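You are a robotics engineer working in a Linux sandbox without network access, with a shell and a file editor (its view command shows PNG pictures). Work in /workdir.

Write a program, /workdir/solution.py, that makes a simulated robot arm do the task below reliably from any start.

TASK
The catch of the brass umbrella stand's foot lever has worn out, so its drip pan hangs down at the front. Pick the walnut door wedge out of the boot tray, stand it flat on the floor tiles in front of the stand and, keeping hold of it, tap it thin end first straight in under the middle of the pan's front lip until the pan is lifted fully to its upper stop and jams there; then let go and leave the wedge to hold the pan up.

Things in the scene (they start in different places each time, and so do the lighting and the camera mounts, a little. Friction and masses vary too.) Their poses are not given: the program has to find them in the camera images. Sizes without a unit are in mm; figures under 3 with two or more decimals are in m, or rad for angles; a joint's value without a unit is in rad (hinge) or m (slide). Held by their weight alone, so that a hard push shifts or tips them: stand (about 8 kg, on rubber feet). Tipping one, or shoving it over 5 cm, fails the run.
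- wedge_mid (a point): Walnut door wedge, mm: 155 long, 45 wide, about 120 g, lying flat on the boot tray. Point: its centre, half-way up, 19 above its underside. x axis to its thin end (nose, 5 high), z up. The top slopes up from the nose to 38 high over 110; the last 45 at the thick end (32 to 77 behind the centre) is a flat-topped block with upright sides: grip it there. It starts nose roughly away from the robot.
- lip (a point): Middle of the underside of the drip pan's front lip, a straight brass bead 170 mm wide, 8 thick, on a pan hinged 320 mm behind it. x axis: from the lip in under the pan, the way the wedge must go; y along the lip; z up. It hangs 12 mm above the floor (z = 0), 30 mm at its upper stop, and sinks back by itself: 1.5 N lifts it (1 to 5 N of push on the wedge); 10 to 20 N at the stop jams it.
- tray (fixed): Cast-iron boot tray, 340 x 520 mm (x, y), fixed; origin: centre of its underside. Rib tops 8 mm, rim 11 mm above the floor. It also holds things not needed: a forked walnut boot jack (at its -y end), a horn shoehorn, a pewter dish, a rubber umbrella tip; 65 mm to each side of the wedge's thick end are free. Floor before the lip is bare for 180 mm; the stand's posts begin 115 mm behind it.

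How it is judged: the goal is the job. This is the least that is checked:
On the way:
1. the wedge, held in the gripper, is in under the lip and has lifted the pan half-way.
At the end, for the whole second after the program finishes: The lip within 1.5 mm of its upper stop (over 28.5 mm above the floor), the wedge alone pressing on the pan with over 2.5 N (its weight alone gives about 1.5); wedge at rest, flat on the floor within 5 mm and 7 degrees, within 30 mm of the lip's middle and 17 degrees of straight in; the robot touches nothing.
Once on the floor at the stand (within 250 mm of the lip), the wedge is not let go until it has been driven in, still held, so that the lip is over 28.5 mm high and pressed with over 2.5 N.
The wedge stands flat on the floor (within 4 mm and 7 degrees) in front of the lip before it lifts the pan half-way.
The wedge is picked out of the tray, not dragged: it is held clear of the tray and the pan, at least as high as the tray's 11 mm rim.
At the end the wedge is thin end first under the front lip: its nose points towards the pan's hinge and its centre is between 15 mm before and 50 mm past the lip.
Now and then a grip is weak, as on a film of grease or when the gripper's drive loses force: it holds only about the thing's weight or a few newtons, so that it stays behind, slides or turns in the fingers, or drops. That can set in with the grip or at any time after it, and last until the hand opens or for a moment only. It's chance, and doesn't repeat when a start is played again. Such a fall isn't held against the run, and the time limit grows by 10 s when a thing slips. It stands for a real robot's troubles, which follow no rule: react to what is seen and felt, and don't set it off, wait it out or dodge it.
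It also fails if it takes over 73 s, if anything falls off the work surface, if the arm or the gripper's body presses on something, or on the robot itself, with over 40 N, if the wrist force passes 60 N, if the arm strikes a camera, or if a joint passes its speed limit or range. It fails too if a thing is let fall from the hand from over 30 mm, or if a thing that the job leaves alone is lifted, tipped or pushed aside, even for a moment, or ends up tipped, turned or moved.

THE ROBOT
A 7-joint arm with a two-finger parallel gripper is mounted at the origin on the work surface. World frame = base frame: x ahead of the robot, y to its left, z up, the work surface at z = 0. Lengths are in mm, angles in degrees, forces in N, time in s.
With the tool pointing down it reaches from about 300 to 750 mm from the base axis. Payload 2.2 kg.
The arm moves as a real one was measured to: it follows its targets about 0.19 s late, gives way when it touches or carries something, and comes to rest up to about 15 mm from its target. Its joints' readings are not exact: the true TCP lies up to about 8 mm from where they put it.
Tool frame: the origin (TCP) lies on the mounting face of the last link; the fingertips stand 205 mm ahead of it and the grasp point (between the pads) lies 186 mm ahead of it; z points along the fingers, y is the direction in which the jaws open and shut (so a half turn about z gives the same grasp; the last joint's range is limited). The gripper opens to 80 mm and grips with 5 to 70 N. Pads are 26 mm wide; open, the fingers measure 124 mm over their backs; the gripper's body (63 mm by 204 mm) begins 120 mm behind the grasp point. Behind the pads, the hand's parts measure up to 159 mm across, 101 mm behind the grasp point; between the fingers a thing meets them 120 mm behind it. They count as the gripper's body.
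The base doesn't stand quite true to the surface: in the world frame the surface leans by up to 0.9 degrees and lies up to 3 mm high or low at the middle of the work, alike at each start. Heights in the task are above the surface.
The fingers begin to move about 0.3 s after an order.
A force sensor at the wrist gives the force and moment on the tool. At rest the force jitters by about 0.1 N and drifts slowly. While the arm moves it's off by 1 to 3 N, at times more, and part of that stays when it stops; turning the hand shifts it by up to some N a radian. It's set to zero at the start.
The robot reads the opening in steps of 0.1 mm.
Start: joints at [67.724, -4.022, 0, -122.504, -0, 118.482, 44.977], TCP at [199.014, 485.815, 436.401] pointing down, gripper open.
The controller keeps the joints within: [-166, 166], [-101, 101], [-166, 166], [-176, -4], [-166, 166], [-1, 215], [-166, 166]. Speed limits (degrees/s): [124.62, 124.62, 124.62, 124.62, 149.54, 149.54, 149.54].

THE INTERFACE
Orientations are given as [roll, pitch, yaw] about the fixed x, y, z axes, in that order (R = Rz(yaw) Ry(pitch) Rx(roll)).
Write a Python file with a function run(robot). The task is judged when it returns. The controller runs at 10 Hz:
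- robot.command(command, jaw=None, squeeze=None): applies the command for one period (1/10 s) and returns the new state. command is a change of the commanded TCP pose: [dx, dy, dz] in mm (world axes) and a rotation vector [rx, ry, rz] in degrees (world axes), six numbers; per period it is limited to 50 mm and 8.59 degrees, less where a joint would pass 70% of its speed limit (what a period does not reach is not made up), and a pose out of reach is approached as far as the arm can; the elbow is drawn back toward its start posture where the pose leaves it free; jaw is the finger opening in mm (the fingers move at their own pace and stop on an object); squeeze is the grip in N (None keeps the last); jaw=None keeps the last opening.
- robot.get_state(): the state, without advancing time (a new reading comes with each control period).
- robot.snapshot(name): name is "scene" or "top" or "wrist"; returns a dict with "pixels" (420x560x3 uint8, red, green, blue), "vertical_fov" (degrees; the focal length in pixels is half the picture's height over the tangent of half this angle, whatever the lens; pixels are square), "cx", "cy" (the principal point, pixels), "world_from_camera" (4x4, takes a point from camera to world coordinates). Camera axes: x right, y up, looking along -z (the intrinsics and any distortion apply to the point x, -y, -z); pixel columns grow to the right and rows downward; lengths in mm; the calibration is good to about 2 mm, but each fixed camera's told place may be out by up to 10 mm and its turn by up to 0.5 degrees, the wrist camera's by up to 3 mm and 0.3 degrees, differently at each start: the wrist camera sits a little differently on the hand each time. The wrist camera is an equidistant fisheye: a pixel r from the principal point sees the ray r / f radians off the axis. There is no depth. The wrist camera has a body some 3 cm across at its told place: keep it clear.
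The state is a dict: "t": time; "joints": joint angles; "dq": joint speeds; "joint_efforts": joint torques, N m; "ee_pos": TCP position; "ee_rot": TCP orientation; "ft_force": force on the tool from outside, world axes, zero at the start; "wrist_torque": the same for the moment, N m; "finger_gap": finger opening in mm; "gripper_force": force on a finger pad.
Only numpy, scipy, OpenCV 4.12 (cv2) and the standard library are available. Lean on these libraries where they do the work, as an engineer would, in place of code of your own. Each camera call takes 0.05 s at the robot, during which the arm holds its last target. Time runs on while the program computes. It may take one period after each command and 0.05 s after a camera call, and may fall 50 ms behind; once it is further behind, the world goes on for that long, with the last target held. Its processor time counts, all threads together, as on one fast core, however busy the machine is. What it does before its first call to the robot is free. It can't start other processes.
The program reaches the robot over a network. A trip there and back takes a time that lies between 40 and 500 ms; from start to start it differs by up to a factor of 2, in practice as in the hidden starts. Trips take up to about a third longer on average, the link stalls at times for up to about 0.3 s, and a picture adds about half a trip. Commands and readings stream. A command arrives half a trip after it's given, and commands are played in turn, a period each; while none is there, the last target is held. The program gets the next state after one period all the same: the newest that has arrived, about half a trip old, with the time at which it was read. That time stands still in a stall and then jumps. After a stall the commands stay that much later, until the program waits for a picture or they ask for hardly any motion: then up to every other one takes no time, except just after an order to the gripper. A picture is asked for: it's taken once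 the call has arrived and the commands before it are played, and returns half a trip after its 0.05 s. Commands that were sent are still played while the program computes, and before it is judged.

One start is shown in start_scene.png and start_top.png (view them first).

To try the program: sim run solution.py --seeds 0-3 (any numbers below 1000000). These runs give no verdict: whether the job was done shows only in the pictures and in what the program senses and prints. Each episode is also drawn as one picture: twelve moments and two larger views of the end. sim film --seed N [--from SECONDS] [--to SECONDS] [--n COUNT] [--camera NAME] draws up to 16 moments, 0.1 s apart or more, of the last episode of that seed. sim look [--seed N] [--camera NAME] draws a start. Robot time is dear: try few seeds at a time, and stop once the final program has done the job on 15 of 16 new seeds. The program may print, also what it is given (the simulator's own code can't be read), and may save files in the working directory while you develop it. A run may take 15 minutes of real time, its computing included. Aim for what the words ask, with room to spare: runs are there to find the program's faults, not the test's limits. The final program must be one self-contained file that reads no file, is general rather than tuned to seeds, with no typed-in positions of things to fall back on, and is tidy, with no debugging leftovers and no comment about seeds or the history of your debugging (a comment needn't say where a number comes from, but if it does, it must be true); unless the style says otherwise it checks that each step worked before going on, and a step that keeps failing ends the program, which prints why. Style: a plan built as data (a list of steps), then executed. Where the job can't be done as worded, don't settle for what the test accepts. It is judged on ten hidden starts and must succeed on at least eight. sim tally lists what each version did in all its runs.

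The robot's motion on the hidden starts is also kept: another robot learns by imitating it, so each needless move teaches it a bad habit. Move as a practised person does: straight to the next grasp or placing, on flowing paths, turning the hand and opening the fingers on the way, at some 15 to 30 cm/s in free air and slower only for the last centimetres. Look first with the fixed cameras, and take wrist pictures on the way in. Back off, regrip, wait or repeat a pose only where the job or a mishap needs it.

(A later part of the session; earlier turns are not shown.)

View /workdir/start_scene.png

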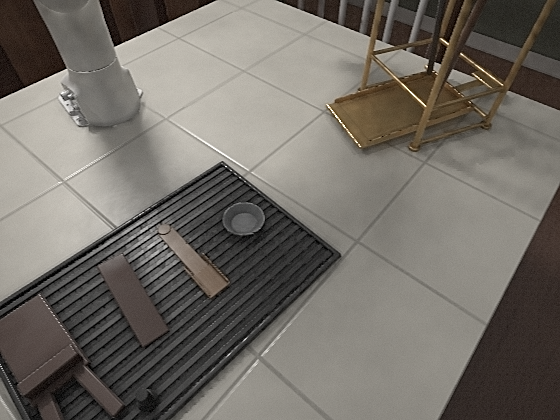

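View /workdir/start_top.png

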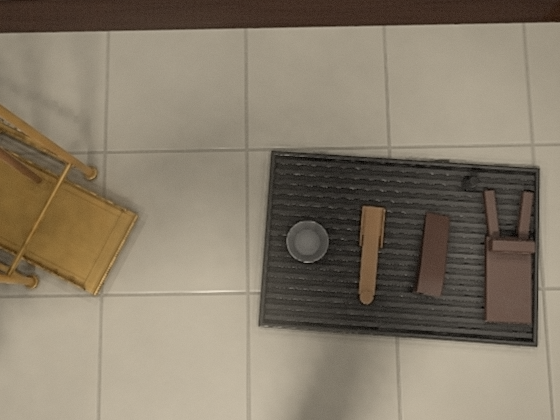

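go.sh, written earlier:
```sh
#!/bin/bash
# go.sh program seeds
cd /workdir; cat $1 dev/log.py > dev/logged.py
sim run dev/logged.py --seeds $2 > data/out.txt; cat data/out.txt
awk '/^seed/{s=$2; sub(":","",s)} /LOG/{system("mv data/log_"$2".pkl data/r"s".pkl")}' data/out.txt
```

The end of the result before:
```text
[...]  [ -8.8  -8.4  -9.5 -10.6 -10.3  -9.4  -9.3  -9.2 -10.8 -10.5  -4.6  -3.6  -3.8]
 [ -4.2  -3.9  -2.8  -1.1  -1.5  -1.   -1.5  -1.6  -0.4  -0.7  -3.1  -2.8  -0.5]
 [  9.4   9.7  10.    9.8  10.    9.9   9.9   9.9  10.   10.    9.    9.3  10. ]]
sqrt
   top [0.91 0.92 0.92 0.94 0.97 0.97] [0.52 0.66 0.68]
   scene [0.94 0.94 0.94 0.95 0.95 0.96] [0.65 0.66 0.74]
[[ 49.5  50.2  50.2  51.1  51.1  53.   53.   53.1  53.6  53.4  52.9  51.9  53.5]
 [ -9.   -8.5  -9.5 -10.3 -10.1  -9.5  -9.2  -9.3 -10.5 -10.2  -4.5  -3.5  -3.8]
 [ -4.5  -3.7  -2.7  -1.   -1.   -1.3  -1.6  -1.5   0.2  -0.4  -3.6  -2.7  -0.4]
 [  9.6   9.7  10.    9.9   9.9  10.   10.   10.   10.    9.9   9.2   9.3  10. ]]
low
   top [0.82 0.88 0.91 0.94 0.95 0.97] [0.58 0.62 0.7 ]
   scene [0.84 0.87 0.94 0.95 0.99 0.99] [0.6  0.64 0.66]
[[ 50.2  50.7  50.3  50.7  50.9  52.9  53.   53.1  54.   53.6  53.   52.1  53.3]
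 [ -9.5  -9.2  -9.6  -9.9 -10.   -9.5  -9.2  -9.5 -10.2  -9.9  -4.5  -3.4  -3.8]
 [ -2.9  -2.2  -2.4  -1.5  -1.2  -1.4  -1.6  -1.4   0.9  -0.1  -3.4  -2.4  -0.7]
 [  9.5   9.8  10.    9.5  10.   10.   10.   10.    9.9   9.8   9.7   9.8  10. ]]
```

```bash
cd /workdir; PYTHONPATH=dev python3 - <<'E'
from ed import *
sub('''        self.walnut = np.minimum(r - g, 2 * (r - g) - 2.3 * (g - b)).clip(0) * 220 / self.light.clip(90, 220)
''','''        shade = np.sqrt(220 / cv2.GaussianBlur(self.light, (0, 0), 1.5).clip(60, 220))
        self.walnut = np.minimum(r - g, 2 * (r - g) - 2.3 * (g - b)).clip(0) * shade   # red, but not yellow
''',
'best(sum(fits, []), 0.6)','best(sum(fits, []), 0.77)',
'< 45], 0.6) for seen','< 45], 0.7) for seen',
'GRIP = Pose((-52, 0, 9))  ','GRIP = Pose((-51, 0, 11)) ',
'MAX_FAILURES = 3','MAX_FAILURES = 4',
'ACCELERATION, TURN_RATE = 500, 55','ACCELERATION, BRAKING_TIME, TURN_RATE = 500, 0.3, 55',
'''        ramps = np.minimum(enter ** 2 + 2 * self.ACCELERATION * way,
                           leave ** 2 + 2 * self.ACCELERATION * (way[-1] - way))
        times = cumulative_trapezoid(1 / np.minimum(speed, np.sqrt(ramps)), way, initial=0)
''','''        ramps = np.minimum(np.sqrt(enter ** 2 + 2 * self.ACCELERATION * way),
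                           leave + (way[-1] - way) / self.BRAKING_TIME)
        times = cumulative_trapezoid(1 / np.minimum(speed, ramps), way, initial=0)
''',
'speed=270, enter=15, leave=15','speed=270, enter=15, leave=30',
'''    def send(self, pose=None''','''    @property
    def limp(self):
        """The fingers press far less than the firm grip that was ordered."""
        return self.state["gripper_force"] < FIRM / 2

    def send(self, pose=None''',
'self.glide(self.hand, speed=80)','self.glide(self.hand, speed=80, leave=60)',
'''        self.tare = None ''','''        self.picked = None      # where the wedge lay when it was gripped
        self.tare = None ''',
'(15, 5, 0.3, 0, 0, 2)','(15, 5, 1, 0, 0, 2)',
'raise Mishap("unseen", "the lip is not to be seen")','raise Mishap(None, "the lip is not to be seen")',
'raise Mishap("unseen", "the wedge is not','raise Mishap(None, "the wedge is not',
'raise Mishap("again"','raise Mishap("not found"',
'job.arm.glide(goal, via, leave=60)','job.arm.glide(goal, via, leave=20)',
'via.append(goal.raised(min(60, np.linalg.norm(line) / 4)).pos)','via.append(goal.raised(min(90, np.linalg.norm(line) / 5)).pos)',
)
between('def sight_wedge','def straddle','''def sight_wedge(job):
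    """Find the wedge precisely with the wrist camera."""
    view = job.look("wrist")
    if job.tumbled:
        wedge = find_fallen_wedge(view, job.wedge)
    else:
        spread = (20, 20, 8, 0, 0, 10)
        fits = [fit(view, view.walnut, WEDGE, job.wedge, spread)]
        if fits[0][1] < 0.85:
            fits += [fit(view, view.walnut, WEDGE, patch, spread) for patch in wedge_patches(view, job.wedge.yaw)]
        wedge = best(fits, 0.6)
    if wedge is None:
        raise Mishap("dropped", "the wedge is not below the hand")
    if job.paired:
        job.lip = Pose((wedge.pos - job.wedge.pos) * (1, 1, 0.5)) * job.lip
    job.wedge, job.paired = wedge, False
    if wedge.tilt > 30:
        raise Mishap(None, "the wedge has fallen over")


''')
sub('def fit_lip','''def find_fallen_wedge(view, guess):
    """The wedge in a wrist picture, lying any way up and perhaps propped on something."""
    patches = [Pose(guess.pos, turn("z", guess.yaw)), *wedge_patches(view, guess.yaw)][:3]
    wedge = best([fit(view, view.walnut, WEDGE, patch, (20, 20, 8, 0, 0, 10)) for patch in patches], 0.93)
    ways_up = [turn("xz", (roll, yaw)) for roll in (0, 90, -90) for yaw in (0, 180)]
    return wedge or best([fit(view, view.walnut, WEDGE, patch * Pose(rot=way), (20, 10, 10, 4, 6, 6))
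                          for way in ways_up for patch in patches], 0.65)


def fit_lip''')
between('def grip(job)',None,'''def grip(job):
    """Close the fingers; while they are under way, note how the wedge sits between them."""
    arm = job.arm
    arm.send(jaw=0, squeeze=FIRM)
    if not job.under_pan:
        view = job.look("wrist")
        job.mount = job.mount or view.pose.inv() * arm.hand
        job.wedge = best([fit(view, view.walnut, WEDGE, job.wedge, (6, 6, 4, 0, 0, 4))], 0.6) or job.wedge
    arm.wait_for(lambda: not arm.limp or arm.gap < WIDTH + 1, 2.5)
    if not arm.wait_for(lambda: not arm.limp, 0.6):
        raise Mishap("slipped at the stop" if job.under_pan else "missed", "the fingers do not press")
    if abs(arm.gap - WIDTH) > 5:
        raise Mishap("missed", f"the fingers closed to {arm.gap:.0f} mm, not on the wedge")
    job.held, job.picked = arm.hand.inv() * job.wedge, job.wedge


def lift(job):
    """Lift the wedge clear and see that it came along unmoved."""
    arm = job.arm
    arm.glide(arm.target.raised(HOVER), speed=200, leave=100, watch=lambda: arm.limp)
    job.check_hold(job.look("wrist"), "slipped at the pick")


def carry(job):
    """Carry the wedge to above its place, nose a little up so that the wrist camera sees the lip."""
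    arm = job.arm
    goal = job.at_depth(START_DEPTH).raised(HOVER) * GRIP * Pose(rot=turn("y", -5))
    arm.glide(goal, [arm.target.raised(15).pos, goal.raised(20).pos], enter=60, leave=20, watch=job.check_grip)
    view = job.look("wrist")
    job.lip = best([fit_lip(view, job.lip)], 0.7) or job.lip
    job.check_hold(view, "slipped on the way")


def set_down(job):
    """Stand the wedge on the floor before the lip, feeling for the floor over the last centimetre."""
    arm = job.arm
    goal = job.at_depth(START_DEPTH) * Pose(-job.held.pos * (1, 0, 1))
    forces = []

    def in_the_air():
        job.check_grip()
        forces.append(arm.force)
        if arm.limp:
            job.check_hold(job.look("wrist"), "slipped on the way")

    arm.glide(goal.raised(5), speed=130, enter=40, leave=15, watch=in_the_air)
    job.tare = np.median(forces, axis=0)
    while not (arm.force[2] - job.tare[2] > 2 and arm.hand.pos[2] < goal.pos[2] + 12):
        job.check_grip()
        if arm.target.pos[2] < goal.pos[2] - 30:
            job.check_hold(job.look("wrist"), "slipped on the way")
            raise Mishap(None, "the floor is not felt where it should be")
        arm.send(arm.target.raised(-1.5))


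def push(job, floor, stroke):
    """Slide the wedge in along the floor until it jams, the grip gives, or the stroke is used up.

    The arm is a spring, so the push is set by how far the target leads the hand. That lead is kept
    short while the wedge runs and is let grow slowly once it has reached the stop.
    """
    arm, ahead = job.arm, job.lip.axis(0)
    line = job.at_depth(0) * Pose(-job.held.pos * (1, 0, 1))
    line.pos[2] = floor
    end = min((arm.hand.pos - line.pos) @ ahead + stroke, STOP_DEPTH + 14)
    height, was_limp = arm.hand.pos[2], arm.limp
    aim, lead, load, jammed = (arm.target.pos - line.pos) @ ahead, 29, job.push, 0
    for period in range(90):
        job.check_grip()
        depth = (arm.hand.pos - line.pos) @ ahead
        jammed = jammed + 1 if job.push > JAM_PUSH - 1 else 0
        if jammed >= 2 or depth > end or arm.hand.pos[2] < height - 3 or (arm.limp and not was_limp):
            return
        if depth > STOP_DEPTH - 4 or job.push > 7:
            lead = min(lead + np.clip(0.5 * (JAM_PUSH - job.push), 0, 1.5), 48)
        limit = min(depth + lead, end + 8 + GIVE * max(job.push, 2))
        aim += np.clip(limit - aim, 0, min(2 + 2 * period, 7))
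        load += 0.5 * (job.push - load)
        # Lean on the floor a little, and turn the nose up by as much as the push turns it down.
        arm.send(line * Pose((aim, 0, -8), turn("y", -0.18 * np.clip(load - 3, 0, 15))))


def drive_in(job):
    """Push the wedge home and, still pushing, see that it is deep enough to hold the lip at its stop."""
    arm = job.arm
    floor, stroke = arm.hand.pos[2], np.inf
    standing = floor + job.held.pos[2]
    for _ in range(7):
        push(job, floor, stroke)
        view = job.look("wrist")
        hand = view.pose * job.mount
        expected = Pose((*hand.apply(job.held.pos)[:2], standing), turn("z", hand.yaw))
        depth = job.see_depth(view, [expected * Pose((-slid, 0, 0)) for slid in (0, 15, 30, 45, 60)])
        job.held = hand.inv() * job.wedge
        home = depth > STOP_DEPTH - 2
        report = f"depth {depth:.1f} mm, push {job.push:.1f} N"
        if job.push > 10:
            if not home:
                raise Mishap("short of the stop", f"the wedge sticks too early: {report}")
            print("jammed:", report)
            return
        if job.held.pos[0] < -GRIP.pos[0] - 12 or (home and arm.limp):
            raise Mishap("slipped at the stop" if home else "short of the stop", f"the fingers slide: {report}")
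        stroke = 25
    raise Mishap("short of the stop", f"the wedge does not jam: {report}")


def let_go(job):
    """Open the fingers, with no load on the arm."""
    job.arm.relax()
    job.arm.open(AJAR)


def withdraw(job):
    """Take the hand up and away, and see that the wedge stays."""
    arm = job.arm
    arm.glide(arm.target * Pose((-20, 0, HOVER)), [arm.target.apply((-5, 0, HOVER / 2))], speed=200)
    depth = job.see_depth(job.look("wrist"), [job.wedge * Pose((-back, 0, 0)) for back in (0, 20, 40)])
    if depth < STOP_DEPTH - 3:
        raise Mishap("came loose", f"the wedge came back to a depth of {depth:.1f} mm")
    seat = job.lip.inv() * job.wedge
    print(f"done: the wedge's centre is {depth:.1f} mm past the lip, {seat.pos[1]:.1f} mm off its middle "
          f"and {seat.yaw:.1f} degrees off straight")


# ------------------------------------------------------------------------------- steps after a mishap

def rise(job):
    """Open the empty hand and bring it up clear of the wedge."""
    arm = job.arm
    arm.open(AJAR)
    clear = (job.at_depth(0) * GRIP).pos[2] + RIB_HEIGHT + HOVER
    if arm.target.pos[2] < clear - 15:
        arm.glide(arm.target.raised(clear - arm.target.pos[2]), speed=200)
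    arm.settle(40)


def search(job):
    """Find the wedge again; if the arm hides it, draw the hand back and look once more."""
    arm, yaw = job.arm, job.arm.hand.yaw
    job.tumbled = True
    for retreat in (None, Pose((-80, 0, 90))):
        if retreat:
            arm.glide(Pose(arm.target.pos, turn("z", yaw)) * retreat)
        for camera in ("wrist", "top", "scene"):
            view = job.look(camera)
            spread = (20, 10, 10, 3, 5, 10) if view.fisheye else (20, 20, 0, 0, 0, 15)
            rolls = (0, 90, -90) if view.fisheye else (0,)
            patches = [patch for patch in wedge_patches(view, yaw)
                       if np.linalg.norm((patch.pos - arm.hand.pos)[:2]) < 330]
            wedge = best([fit(view, view.walnut, WEDGE, patch * Pose(rot=turn("x", roll)), spread)
                          for patch in patches for roll in rolls], 0.72)
            if wedge:
                job.wedge = Pose(wedge.pos, turn("z", wedge.yaw))
                return
    raise Mishap(None, "the wedge is nowhere to be seen")


def lay_down(job, height):
    """Lower the wedge onto its nose, then let it turn in a light grip until its centre is at this height."""
    arm = job.arm
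    arm.settle(40)
    free = arm.force[2]

    def bears():
        job.check_grip()
        return arm.force[2] - free > 6

    nose = (arm.hand * job.held).apply((HALF_LENGTH, 0, -HALF_HEIGHT))
    flat = Pose((*nose[:2], height), turn("z", arm.hand.yaw)) * Pose((-HALF_LENGTH, 0, 0))
    x, _, z = job.held.inv().pos
    if (arm.hand * job.held).tilt > 6:
        arm.glide(arm.target.raised(min(height - HALF_HEIGHT - nose[2], 0)), speed=100, watch=bears)
        arm.send(jaw=0, squeeze=LIGHT)
    arm.glide(flat * Pose((x, 0, max(z, 6) - 2)), speed=80, leave=20, watch=bears)
    arm.settle()


def put_back(job):
    """Lay the wedge down where it was picked up."""
    lay_down(job, job.picked.pos[2])


def back_out(job):
    """Draw the wedge out from under the lip."""
    arm = job.arm
    way = min(START_DEPTH - 5 - job.depth(job.wedge), 0) * job.lip.axis(0)
    arm.glide(Pose(arm.hand.pos + way, job.lip.rot), speed=100, watch=job.check_grip)
    arm.settle(30)
    job.see_hold(job.look("wrist"))
    if job.under_pan:
        raise Mishap("slipped at the stop", "the wedge sits too tight to be drawn out")


def put_aside(job):
    """Lay the wedge down on the floor beside the stand, outside the zone in which it must not be let go."""
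    arm = job.arm
    side = -np.sign(job.lip.pos @ job.lip.axis(1))
    spots = [job.at_depth(depth, side * np.sqrt((STAND_ZONE + 30) ** 2 - depth ** 2)) for depth in (-100, -60, -20)]
    spot = next((s for s in spots if np.linalg.norm((s * GRIP).pos[:2]) > 340), spots[-1])
    goal = spot * Pose((job.held.inv().pos[0], 0, 0))
    clearance = (arm.hand * job.held).apply(WEDGE)[:, 2].min() - (spot.pos[2] - HALF_HEIGHT)
    goal.pos[2] = arm.hand.pos[2] - max(clearance - 25, 0)
    across = job.lip.axis(1)
    corner = arm.target.pos + across * ((goal.pos - arm.target.pos) @ across) - 10 * job.lip.axis(0)
    arm.glide(goal, [corner], speed=180, watch=job.check_grip)
    job.see_hold(job.look("wrist"))
    lay_down(job, spot.pos[2])


# ---------------------------------------------------------------------------------------------- plan

FINISH = [drive_in, let_go, withdraw]
FETCH = [reach, sight_wedge, straddle, grip, lift, carry, set_down]
PLAN = [survey, *FETCH, *FINISH]

AFRESH = [rise, search, *FETCH, *FINISH]
REMEDIES = {
    "not found": PLAN,
    "missed": AFRESH,
    "dropped": AFRESH,
    "slipped at the pick": [put_back, let_go, *AFRESH],
    "slipped on the way": [put_aside, let_go, *AFRESH],
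    "short of the stop": [back_out, put_aside, let_go, *AFRESH],
    "slipped at the stop": [let_go, straddle, grip, *FINISH],
    "came loose": [straddle, grip, *FINISH],
}


def run(robot):
    job, steps, failures = Job(robot), list(PLAN), Counter()
    while steps:
        step = steps.pop(0)
        try:
            step(job)
        except Mishap as mishap:
            failures[step] += 1
            if mishap.remedy is None or failures[step] >= MAX_FAILURES:
                print(f"giving up at {step.__name__}: {mishap}")
                job.arm.settle()
                job.arm.relax()
                return
            print(f"{step.__name__} failed: {mishap}")
            steps = list(REMEDIES[mishap.remedy])
''')
sub('''    def check_grip(self):''','''    @property
    def under_pan(self):
        depth, side, _ = (self.lip.inv() * self.wedge).pos
        return depth > -HALF_LENGTH and abs(side) < 100

    @property
    def push(self):
        """The force with which the hand pushes the wedge in."""
        return (self.tare - self.arm.force) @ self.lip.axis(0)

    def check_grip(self):''',
'''    def see_depth(self''','''    def check_hold(self, view, remedy):
        self.check_grip()
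        if not self.see_hold(view):
            raise Mishap(remedy, "the wedge moved in the fingers")
        if self.arm.limp:
            raise Mishap(remedy, "the grip has lost its force")

    def see_depth(self''',
'JAM_PUSH = 14\n','JAM_PUSH = 14\nGIVE = 2.4                                           # how far the hand gives way per newton of push\n')
E
cat > dev/log.py <<'E'

import sys as _sys, json as _json
_run = run
_cfg=_json.load(open('/workdir/dev/fault.json'))
class _Log:
    """records; optionally injects a fault: [step, periods into it, jaw, periods it lasts]"""
    def __init__(s, r): s.r=r; s.ev=[]; s.n=0; s.on=None; s.done=False; s.last=None; s.f=_cfg.get('fault')
    def get_state(s): return s.r.get_state()
    def step(s):
        f=_sys._getframe()
        while f.f_code is not _run.__code__: f=f.f_back
        n=f.f_locals['step'].__name__
        if n!=s.last and _cfg.get('steps'): print('  >',n,round(s.r.get_state()['t'],1))
        s.last=n; return n
    def command(s,c,jaw=None,squeeze=None):
        j=jaw; name=s.step()
        if s.f and not s.done:
            if s.on is None and name==s.f[0]:
                s.n+=1
                if s.n>s.f[1]: s.on=0; j=s.f[2]; print('  FAULT',s.r.get_state()['t'])
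            elif s.on is not None:
                s.on+=1
                if jaw is not None and jaw>50: s.done=True
                elif s.on>s.f[3]: s.done=True; j=0
                elif jaw is not None: j=s.f[2]
        st=s.r.command(c,jaw=j,squeeze=squeeze); s.ev.append(('c',np.array(c),j,squeeze,st)); return st
    def snapshot(s,n):
        s.step(); d=s.r.snapshot(n); s.ev.append(('s',n,d,s.r.get_state())); return d
def run(robot):
    import pickle
    L=_Log(robot); L.ev.append(('0',robot.get_state()))
    try: _run(L)
    finally:
        tag=int(abs([e for e in L.ev if e[0]=='s'][0][2]['world_from_camera'][0][3])*1000)
        pickle.dump(L.ev,open('/workdir/data/log_%d.pkl'%tag,'wb')); print('LOG',tag)
Pose.__repr__=lambda s: f"{s.pos.round(1)} {s.rot.as_euler('xyz',degrees=True).round(1)}"
np.set_printoptions(suppress=True)
_fit=fit
def fit(view,image,solid,*a,**k):
    r=_fit(view,image,solid,*a,**k)
    if _cfg.get('fits') and view.fisheye: print('     fit','W' if solid is WEDGE else 'L',r[0],round(r[1],2))
    return r
E
echo '{"fits":1,"steps":1}' > dev/fault.json; dev/go.sh solution.py 4-6
```

```text
seed 4: ran (31.1 s, 0.09 s of it while the program computed)
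  peaks (forces smoothed over 0.04 s; joint_speed as a share of its limit): {'wrist_N': 17.5, 'joint_speed': 0.33}
  printed:
      > survey 0.0
      > reach 0.7
      > sight_wedge 4.0
         fit W [567.  -56.4  33.8] [ 0.   0.  -9.4] 1.0
      > straddle 4.5
      > grip 5.8
         fit W [567.2 -54.5  31.6] [ 0.   0.  -9.2] 0.95
      > lift 6.8
         fit W [575.8 -53.9  64.4] [ 0.5 -2.6 -8.5] 0.99
      > carry 7.7
         fit L [579.9 310.9  10.5] [ 0.   0.  60.1] 1.0
         fit W [530.5 216.9  85.4] [ 0.1  3.8 57.7] 0.98
    carry failed: the wedge moved in the fingers
      > put_aside 9.7
         fit W [303.3 348.7  48.7] [ 0.7  7.5 61.3] 0.98
      > let_go 13.7
      > rise 14.5
      > search 15.9
         fit W [301.3 346.   19.4] [ 0.   2.2 60.6] 1.0
         fit W [309.  363.9  61.7] [89.1 -4.5 60.2] 0.59
         fit W [304.  361.2  46.2] [-87.3   7.3  62.2] 0.65
      > reach 16.3
      > sight_wedge 16.6
         fit W [301.  345.   18.6] [ 0.   0.  60.9] 0.99
         fit W [301.  345.   18.5] [ 0.   0.  60.9] 1.0
      > straddle 16.9
      > grip 18.2
         fit W [298.9 346.7  18.4] [ 0.   0.  61.1] 0.99
      > lift 19.1
         fit W [305.3 352.2  47.6] [-0.   2.5 61.7] 0.93
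      > carry 20.0
         fit L [579.4 312.   10.2] [ 0.   0.  60.1] 0.7
         fit W [530.9 230.4  92.8] [-1.7 -3.  60.6] 0.96
      > set_down 22.1
      > drive_in 23.7
         fit L [579.4 311.5  29. ] [ 0.   0.  59.4] 0.99
         fit L [577.  311.5  24.1] [ 0.   0.  59.4] 0.9
         fit W [583.  316.5  18.3] [ 0.   0.  60.7] 0.98
    jammed: depth 6.1 mm, push 15.2 N
      > let_go 27.1
      > withdraw 28.5
         fit L [579.9 309.5  28.5] [ 0.   0.  59.5] 1.0
         fit L [579.9 309.5  28.5] [ 0.   0.  59.5] 1.0
         fit W [583.  315.1  18.2] [ 0.   0.  61.5] 1.0
    done: the wedge's centre is 6.4 mm past the lip, 0.2 mm off its middle and 2.1 degrees off straight
    LOG 385738
seed 5: ran (20.93 s, 0.13 s of it while the program computed)
  peaks (forces smoothed over 0.04 s; joint_speed as a share of its limit): {'wrist_N': 16.97, 'joint_speed': 0.34}
  printed:
      > survey 0.0
      > reach 0.8
      > sight_wedge 4.9
         fit W [ 494.  -299.3   33.1] [0.  0.  1.8] 0.93
      > straddle 5.2
      > grip 6.5
         fit W [ 495.3 -296.3   34.5] [0.  0.  1.6] 0.99
      > lift 7.5
         fit W [ 502.8 -300.5   68.7] [-0.6 -1.6  1.7] 1.0
      > carry 8.5
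         fit L [567.8 326.6  12.5] [ 0.   0.  65.6] 0.99
         fit W [520.3 228.2  98.7] [ 0.1 -4.9 63.1] 0.98
      > set_down 11.3
      > drive_in 13.2
         fit L [567.1 327.7  30.2] [ 0.  0. 65.] 0.98
         fit L [562.8 327.2  21.3] [ 0.   0.  64.9] 0.9
         fit W [574.  334.3  22.2] [ 0.   0.  64.7] 0.94
    jammed: depth 8.9 mm, push 14.9 N
      > let_go 17.0
      > withdraw 18.3
         fit L [568.  326.   29.8] [ 0.   0.  64.8] 0.99
         fit L [568.1 325.9  29.5] [ 0.   0.  64.8] 0.99
         fit W [574.4 332.4  22.7] [ 0.   0.  65.4] 1.0
    done: the wedge's centre is 8.6 mm past the lip, -3.0 mm off its middle and 0.6 degrees off straight
    LOG 395859
seed 6: ran (20.93 s, 0.18 s of it while the program computed)
  peaks (forces smoothed over 0.04 s; joint_speed as a share of its limit): {'wrist_N': 20.02, 'joint_speed': 0.3}
  printed:
      > survey 0.0
      > reach 0.8
      > sight_wedge 4.0
         fit W [507.7 -58.4  36.2] [0.  0.  9.1] 0.96
      > straddle 4.5
      > grip 5.8
         fit W [508.4 -55.4  35.4] [0.  0.  9.2] 0.98
      > lift 6.8
         fit W [515.6 -55.7  64. ] [ 0.4 -2.7 10.3] 1.0
      > carry 7.8
         fit L [572.5 315.8  14.3] [ 0.   0.  74.8] 0.68
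         fit W [543.7 215.5  96.5] [-0.3 -4.  73.4] 1.0
      > set_down 10.0
      > drive_in 11.8
         fit L [572.3 317.   33.3] [ 0.   0.  74.1] 0.98
         fit L [567.5 315.9  22.6] [ 0.   0.  74.1] 0.9
         fit W [573.4 323.   23.4] [ 0.   0.  75.2] 1.0
    jammed: depth 6.1 mm, push 18.0 N
      > let_go 16.6
      > withdraw 18.1
         fit L [573.1 314.9  32.8] [ 0.   0.  74.1] 1.0
         fit L [573.1 314.9  32.5] [ 0.   0.  74.1] 1.0
         fit W [574.3 321.1  23.2] [ 0.   0.  75.3] 0.92
    done: the wedge's centre is 6.3 mm past the lip, 0.5 mm off its middle and 1.2 degrees off straight
    LOG 421273
seed 4 drawn, picture: /workdir/pics/film_27_4.png
seed 5 drawn, picture: /workdir/pics/film_27_5.png
seed 6 drawn, picture: /workdir/pics/film_27_6.png
3 run
```

```bash
cd /workdir; python3 dev/show.py 6 10 19 2 | cut -c1-140; python3 dev/show.py 4 7 15 3 | cut -c1-140
```

View /workdir/pics/film_27_4.png

```text
10.06 g 528.6  163.6  102.4 e   6.9   -0.8   -3.6 re   0.3   -0.6    0.6 p -3.9 F  -0.0    0.2   -1.4 My  0.25 42.7 60 
10.21 g 528.8  163.7  102.1 e   5.1   -0.6  -25.6 re   0.3    1.2    0.4 p -3.9 F  -0.1    0.1   -1.3 My  0.25 42.7 60 
10.47 g 526.9  164.4   98.0 e   3.6   -2.7  -39.5 re  -0.1    2.4    0.3 p -3.7 F   0.2   -0.0   -0.5 My  0.25 42.7 60 
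10.67 g 523.1  166.0   80.9 e   2.3   -6.8  -32.1 re  -0.8    2.4   -0.2 p -3.0 F  -0.5    0.1   -1.4 My  0.19 42.7 60 
10.85 g 521.7  165.6   61.2 e   2.7   -8.0  -17.7 re  -1.1    1.6   -0.4 p -1.8 F  -0.2   -0.1   -1.6 My  0.16 42.7 60 
11.05 g 522.2  165.2   49.0 e   2.8   -7.4   -8.6 re  -1.2    0.9   -0.4 p -0.9 F  -0.0    0.5   -1.4 My  0.13 42.7 60 
11.27 g 523.1  164.8   43.3 e   2.9   -6.5   -5.9 re  -1.2    0.4   -0.4 p -0.4 F  -0.3    0.0   -1.4 My  0.10 42.7 60 
11.46 g 523.4  164.8   40.6 e   2.9   -6.2   -6.2 re  -1.2    0.2   -0.4 p -0.2 F   0.1    0.2   -1.0 My  0.08 42.7 60 
11.67 g 523.9  164.8   39.0 e   2.7   -5.7   -7.6 re  -1.1    0.2   -0.4 p -0.2 F  -0.1   -0.0   -0.1 My  0.10 42.7 60 
11.87 g 524.2  164.9   38.9 e   4.6   -5.5   -7.9 re  -1.1    0.2   -0.4 p -0.2 F  -0.3    0.8    2.1 My  0.24 42.7 60 
12.03 g 524.6  165.0   38.8 e  14.4   -5.2   -7.9 re  -1.0    0.2   -0.4 p -0.2 F  -0.4    1.4    3.6 My  0.31 42.7 60 
12.22 g 525.0  165.2   38.7 e  28.1   -4.9   -7.8 re  -0.9    0.2   -0.3 p -0.2 F  -1.0    0.8    3.2 My  0.47 42.7 60 
12.47 g 528.1  171.0   38.7 e  22.5   -3.4   -7.8 re  -0.7    0.3   -0.3 p -0.3 F  -1.1   -0.1    2.4 My  0.50 42.7 60 
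12.66 g 532.0  182.1   38.6 e  22.4   -2.6   -7.7 re  -0.4    0.5   -0.3 p -0.5 F  -1.3    0.2    3.2 My  0.51 42.7 60 
12.87 g 535.0  190.1   38.6 e  26.6   -1.8   -7.6 re  -0.1    0.6   -0.4 p -0.6 F  -1.1    0.8    3.8 My  0.57 42.7 60 
13.07 g 537.2  194.7   38.5 e  25.6   -0.9   -7.6 re   0.0    0.7   -0.4 p -0.7 F  -2.2   -0.3    2.9 My  0.76 42.7 60 
13.28 g 540.7  205.4   38.0 e  19.7   -0.2   -7.1 re   0.3    0.8   -0.4 p -0.8 F  -2.7    0.2    3.4 My  1.07 42.7 60 
13.47 g 542.9  213.4   37.9 e  25.3   -0.3   -7.0 re   0.3    0.8   -0.4 p -0.8 F  -2.2    0.4    4.0 My  1.06 42.7 60 
13.67 g 544.4  217.7   37.9 e  26.6    0.1   -7.0 re   0.3    0.8   -0.4 p -0.8 F  -2.6    0.2    3.9 My  1.11 42.7 60 
13.86 g 546.4  224.7   37.9 e  24.6    0.2   -7.0 re   0.3    0.8   -0.3 p -0.8 F  -2.9   -0.2    3.6 My  1.11 42.7 60 
14.07 g 549.1  236.2   37.8 e  23.8   -0.2   -6.9 re   0.3    0.9   -0.4 p -0.9 F  -2.2    0.2    3.9 My  1.04 42.7 60 
14.26 g 550.8  241.5   37.8 e  26.7   -0.0   -6.9 re   0.3    0.9   -0.4 p -0.9 F  -2.5    0.3    4.0 My  1.08 42.7 60 
14.45 g 552.5  246.9   37.8 e  25.5    0.3   -6.9 re   0.3    0.9   -0.4 p -0.9 F  -2.3    0.5    3.0 My  1.08 42.7 60 
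14.59 g 554.4  254.3   37.8 e  26.1    0.2   -6.9 re   0.3    0.9   -0.4 p -0.9 F  -2.1   -0.2    3.5 My  1.02 42.7 60 
14.85 g 557.1  264.9   37.8 e  18.0    0.0   -6.8 re   0.3    0.9   -0.4 p -0.9 F  -2.3    0.4    3.6 My  1.00 42.7 60 
15.05 g 558.2  267.7   37.7 e  24.1    0.4   -6.7 re   0.2    0.7   -0.4 p -0.7 F  -3.8    0.4    3.9 My  1.45 42.7 60 
15.21 g 558.9  269.0   37.6 e  24.6    0.7   -6.7 re   0.1    0.3   -0.3 p -0.4 F  -5.6    0.4    4.5 My  2.06 42.7 60 
15.47 g 559.2  269.4   37.7 e  30.4    0.9   -6.8 re  -0.1   -0.6   -0.3 p  0.2 F  -8.8    1.1    5.1 My  2.73 42.7 60 
15.64 g 559.3  269.5   37.8 e  37.8    0.9   -6.8 re  -0.2   -1.5   -0.3 p  0.5 F -10.4    1.9    6.1 My  3.00 42.7 60 
15.81 g 559.4  269.7   37.8 e  39.0    1.0   -6.9 re  -0.3   -1.8   -0.3 p  0.6 F -11.5    1.7    6.0 My  3.32 42.7 60 
16.06 g 559.7  270.1   37.8 e  45.3    1.1   -6.9 re  -0.5   -2.5   -0.4 p  0.8 F -14.9    2.3    7.0 My  4.33 42.7 60 
  pic wrist 16.575
16.76 g 560.1  270.6   37.9 e  34.7    1.0   -5.4 re  -0.5   -2.2   -0.3 p  1.1 F -18.3    3.1    8.1 My  5.32 42.7 60 
16.93 g 560.1  270.5   37.9 e  20.5    0.6   -3.2 re  -0.3   -1.3   -0.2 p  1.1 F -17.2    3.1    7.7 My  5.04 42.7 60 
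17.05 g 560.1  270.5   37.9 e   6.3    0.2   -1.0 re  -0.1   -0.4   -0.1 p  1.1 F -16.3    3.3    7.5 My  4.76 42.7 60 
17.33 g 560.1  270.1   37.8 e   0.5    0.2    0.1 re  -0.1   -0.1    0.0 p  1.2 F -10.6    4.0    5.8 My  3.02 42.7 60 64
17.58 g 560.1  269.8   37.8 e   0.7    0.2    0.1 re  -0.1   -0.1    0.0 p  1.2 F  -6.2    4.6    4.6 My  1.69 42.7 60 
17.76 g 560.1  269.7   37.8 e   0.9    0.3    0.1 re  -0.1   -0.1    0.1 p  1.2 F  -4.0    4.6    4.3 My  1.05 42.7 60 
17.98 g 560.2  269.4   37.7 e   1.1    0.4    0.2 re  -0.1   -0.2    0.1 p  1.2 F  -0.2   -0.1   -0.2 My -0.01 46.2 0 
18.15 g 560.2  269.4   37.7 e   1.2    0.4    0.2 re  -0.1   -0.2    0.1 p  1.2 F   0.0    0.0   -0.1 My -0.03 61.6 0 
18.38 g 560.2  269.4   37.7 e  -0.5    0.3   11.5 re  -0.1   -0.2    0.1 p  1.2 F  -0.1    0.3   -0.1 My -0.01 64.0 0 
18.57 g 560.2  269.3   37.7 e  -6.5   -0.0   38.3 re  -0.1   -0.2    0.1 p  1.2 F   0.0    0.2   -0.0 My -0.01 64.0 0 
18.77 g 562.8  269.4   42.1 e -13.3    2.3   53.1 re   0.3    0.1    0.2 p  1.0 F   0.3   -0.0   -0.3 My -0.02 64.0 0 
18.98 g 566.1  266.4   64.6 e -15.0    6.0   40.6 re   0.7    0.2    0.4 p  0.8 F   0.1    0.1    0.2 My -0.01 64.0 0 
 7.23 g 513.4  -46.4   45.6 e   3.5   -1.1   42.0 re  -0.2   -0.8    0.5 p  0.8 F  -0.0    0.4   -1.2 My  0.07 42.7 60 
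  pic wrist 7.7417
 7.84 g 523.9  -46.8  107.7 e  -8.2    4.0   11.1 re  -0.5    0.4    1.9 p -0.5 F   0.1    0.5    0.0 My  0.11 42.7 60 
 8.14 g 524.0  -43.3  111.8 e -17.5   51.1   11.2 re   0.2   -0.6   16.2 p -0.6 F   0.2   -1.0   -0.9 My  0.09 42.7 60 
 8.42 g 524.6   -7.6  114.4 e -11.5   94.8    6.8 re   0.5   -2.0   28.9 p -0.9 F  -1.0    0.1   -1.3 My  0.09 42.7 60 
 8.74 g 515.9   68.3  117.1 e  24.2   77.0   -2.0 re   0.1   -3.0   25.2 p -1.4 F   0.2    0.4   -1.3 My  0.11 42.7 60 
 9.01 g 508.1  130.8  117.2 e  26.4   32.8   -7.9 re  -0.1   -2.2   14.1 p -2.7 F   0.3    0.5   -1.1 My  0.08 42.7 60 
 9.33 g 503.0  163.0  112.0 e  14.7    8.3   -8.6 re   0.0   -1.6    5.5 p -3.4 F   0.1    0.1   -1.1 My  0.35 41.9 60 
  pic wrist 9.675
 9.99 g 501.3  173.4  102.4 e   6.3   21.0    1.0 re   0.0   -1.0    0.4 p -3.6 F   0.0   -0.1   -0.8 My  0.21 41.7 60 
10.28 g 498.5  178.4  101.7 e   1.3   68.1    1.0 re  -0.0   -0.1   -0.1 p -3.6 F  -0.1   -0.6   -0.8 My  0.20 41.7 60 
10.57 g 465.6  203.9   94.5 e  -5.1   80.4    6.2 re  -0.8    0.1   -0.8 p -2.7 F  -0.1   -0.4   -1.6 My  0.14 41.7 60 
10.88 g 414.6  233.5   94.1 e  -6.7   74.7    2.6 re  -1.0    0.1   -0.8 p -1.7 F  -0.2    0.4   -1.0 My  0.10 41.7 60 
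11.17 g 368.8  256.6   92.2 e  -4.5   75.7   -4.0 re  -0.9    0.0   -0.8 p -0.7 F  -0.2   -0.2   -0.6 My  0.06 41.7 60 
11.48 g 318.8  282.6   86.1 e  -1.7   45.9  -10.0 re  -0.7   -0.5   -0.9 p  0.4 F   0.8   -0.4   -1.8 My  0.02 41.7 60 
  pic wrist 12.0083
12.11 g 274.7  303.9   70.6 e   2.0    0.3   -1.9 re  -0.6   -0.8   -0.5 p  0.9 F   0.0    0.0   -1.2 My -0.00 41.7 60 
12.43 g 275.1  303.4   69.2 e   2.2    1.0  -14.7 re  -0.6   -0.9   -0.3 p  0.9 F   0.1    0.0   -0.9 My  0.01 41.7 60 
12.72 g 275.7  304.2   63.6 e  -0.3    1.3  -15.7 re  -0.6   -0.6   -0.2 p  0.6 F   0.3    0.2   -0.7 My -0.01 41.7 60 
13.03 g 274.9  303.2   51.8 e  -4.6    1.8  -15.6 re  -0.7   -0.8    0.2 p  0.8 F   0.1    0.1   -0.8 My -0.00 44.5 6 
13.32 g 274.2  301.7   43.7 e  -3.8    2.1   -9.6 re  -0.6   -0.4   -0.1 p  0.4 F   0.5    0.3    0.5 My -0.20 44.5 6 
13.62 g 272.4  299.2   36.7 e  -0.8    1.7   -2.6 re  -0.6   -0.5   -0.2 p  0.5 F   0.5    0.0   -0.1 My -0.19 44.5 6 
13.92 g 272.3  299.2   36.5 e   0.0   -0.0    0.0 re   0.0   -0.0   -0.0 p  0.5 F   0.1    0.0    1.2 My -0.10 44.5 6 64
14.22 g 272.7  298.8   36.5 e   0.1    0.5    0.0 re   0.0   -0.0    0.1 p  0.5 F   0.3    0.5    1.3 My -0.16 44.5 6 
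14.53 g 273.6  298.0   36.5 e   0.4    1.7    0.0 re   0.0   -0.0    0.2 p  0.5 F   0.3   -0.1    0.5 My -0.03 56.2 0 
14.81 g 273.9  297.8   36.5 e   0.5    2.0   11.1 re   0.1   -0.0    0.3 p  0.5 F   0.0    0.1    0.2 My  0.00 64.0 0
```

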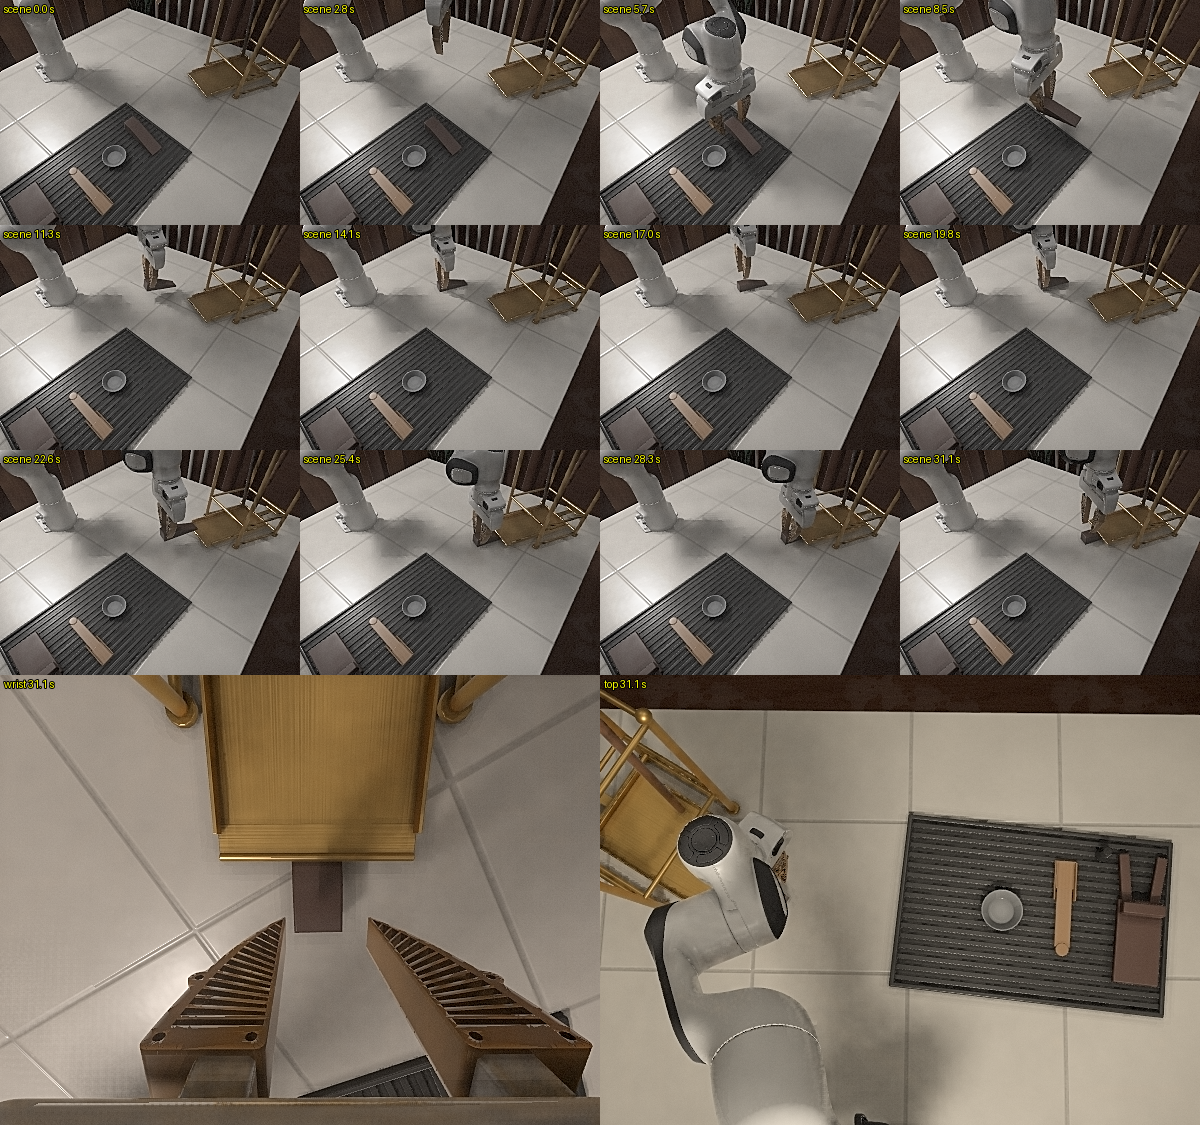

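```bash
cd /workdir; PYTHONPATH=dev python3 - <<'E'
from ed import *
sub('''        times = cumulative_trapezoid(1 / np.minimum(speed, ramps), way, initial=0)
        angle = np.degrees((goal.rot * start.rot.inv()).magnitude())
        count = int(np.ceil(max(times[-1], angle / self.TURN_RATE) / PERIOD))
''','''        angle = np.degrees((goal.rot * start.rot.inv()).magnitude())
        speed = min(speed, way[-1] * self.TURN_RATE / max(angle, 0.1))
        times = cumulative_trapezoid(1 / np.minimum(speed, ramps), way, initial=0)
        count = int(np.ceil(times[-1] / PERIOD))
''','= 500, 0.3, 55','= 500, 0.3, 65')
between('def push(job, floor','def drive_in','''def push(job, floor, stroke):
    """Slide the wedge in along the floor until it jams, the grip gives, or the stroke is used up.

    The arm is a spring, so the push comes from how far the target leads the hand. The target runs
    on past the stop by most of the lead that a jam takes, then creeps until the push is felt.
    """
    arm, ahead = job.arm, job.lip.axis(0)
    line = job.at_depth(0) * Pose(-job.held.pos * (1, 0, 1))
    line.pos[2] = floor
    end = min((arm.hand.pos - line.pos) @ ahead + stroke, STOP_DEPTH + 14)
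    height, was_limp = arm.hand.pos[2], arm.limp
    aim, load, jammed = (arm.target.pos - line.pos) @ ahead, job.thrust, 0
    for period in range(90):
        job.check_grip()
        depth = (arm.hand.pos - line.pos) @ ahead
        jammed = jammed + 1 if job.thrust > JAM_PUSH else 0
        if jammed >= 2 or depth > end or arm.hand.pos[2] < height - 3 or (arm.limp and not was_limp):
            return
        pace = np.clip(0.35 * (STOP_DEPTH + GIVE * JAM_PUSH - aim), 0.8, min(2 + 2 * period, 6))
        limit = min(depth + GIVE * 20, end + 10 + GIVE * max(job.thrust, 2))
        aim += np.clip(limit - aim, 0, pace)
        load += 0.5 * (job.thrust - load)
        # Lean on the floor a little, and turn the nose up by as much as the push turns it down.
        arm.send(line * Pose((aim, 0, -8), turn("y", -0.18 * np.clip(load - 3, 0, 15))))


''')
s=open('solution.py').read().replace('job.push','job.thrust').replace('def push(self)','def thrust(self)').replace('JAM_PUSH = 14','JAM_PUSH = 13'); open('solution.py','w').write(s)
E
t(){ echo "{\"steps\":1,\"fault\":$2}" > dev/fault.json; dev/go.sh solution.py $1 | grep -v 'LOG\| run$' | tr '\n' '|' | sed 's/|  *> / >/g; s/|/\n/g'; }
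t 7 '["drive_in",8,44.9,999]'; t 8 '["carry",9,49,3]'; t 9 '["drive_in",27,44.8,999]'; t 10 '["carry",15,49,3]'
```

```text
seed 7: ran (24.03 s, 0.07 s of it while the program computed)
  peaks (forces smoothed over 0.04 s; joint_speed as a share of its limit): {'wrist_N': 17.57, 'joint_speed': 0.24}
  printed: >survey 0.0 >reach 0.7 >sight_wedge 3.9 >straddle 4.3 >grip 5.5 >lift 6.5 >carry 7.5 >set_down 9.5 >drive_in 11.1
      FAULT 11.8833
    drive_in failed: the fingers slide: depth 7.6 mm, push 5.9 N >let_go 14.8 >straddle 15.8 >grip 16.4 >drive_in 17.2
    jammed: depth 9.2 mm, push 15.0 N >let_go 19.9 >withdraw 21.3
    done: the wedge's centre is 8.7 mm past the lip, 1.4 mm off its middle and 0.3 degrees off straight
seed 7 drawn, picture: /workdir/pics/film_28_7.png
seed 8: ran (29.86 s, 0.14 s of it while the program computed)
  peaks (forces smoothed over 0.04 s; joint_speed as a share of its limit): {'wrist_N': 17.9, 'joint_speed': 0.33}
  printed: >survey 0.0 >reach 0.7 >sight_wedge 4.9 >straddle 5.5 >grip 6.7 >lift 7.6 >carry 8.5
      FAULT 9.4333
    carry failed: the wedge is no longer between the fingers >rise 10.5 >search 11.7 >reach 12.3 >sight_wedge 13.9 >straddle 14.2 >grip 15.4 >lift 16.3 >carry 17.2 >set_down 19.1 >drive_in 21.1
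    jammed: depth 7.7 mm, push 15.6 N >let_go 25.9 >withdraw 27.2
    done: the wedge's centre is 8.3 mm past the lip, 0.2 mm off its middle and -0.0 degrees off straight
seed 8 drawn, picture: /workdir/pics/film_29_8.png
seed 9: ran (23.83 s, 0.28 s of it while the program computed)
  peaks (forces smoothed over 0.04 s; joint_speed as a share of its limit): {'wrist_N': 17.18, 'joint_speed': 0.28}
  printed: >survey 0.0 >reach 0.6 >sight_wedge 4.1 >straddle 4.4 >grip 5.7 >lift 6.5 >carry 7.5 >set_down 9.7 >drive_in 11.3
      FAULT 14.0167
    drive_in failed: the fingers slide: depth 9.0 mm, push 6.4 N >let_go 14.9 >straddle 15.9 >grip 16.2 >drive_in 17.0
    jammed: depth 10.2 mm, push 14.5 N >let_go 19.8 >withdraw 21.1
    done: the wedge's centre is 7.5 mm past the lip, -1.5 mm off its middle and 1.7 degrees off straight
seed 9 drawn, picture: /workdir/pics/film_30_9.png
seed 10: ran (31.42 s, 0.07 s of it while the program computed)
  peaks (forces smoothed over 0.04 s; joint_speed as a share of its limit): {'wrist_N': 16.79, 'joint_speed': 0.35}
  printed: >survey 0.0 >reach 0.7 >sight_wedge 4.8 >straddle 5.4 >grip 6.8 >lift 7.9 >carry 8.9
      FAULT 10.4167
    carry failed: the wedge is no longer between the fingers >rise 12.0 >search 13.3 >reach 13.8 >sight_wedge 14.6 >straddle 14.9 >grip 16.3 >lift 17.1 >carry 18.2 >set_down 19.4 >drive_in 21.3
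    jammed: depth 8.2 mm, push 15.3 N >let_go 27.2 >withdraw 28.5
    done: the wedge's centre is 7.2 mm past the lip, 2.0 mm off its middle and 0.5 degrees off straight
seed 10 drawn, picture: /workdir/pics/film_31_10.png
```

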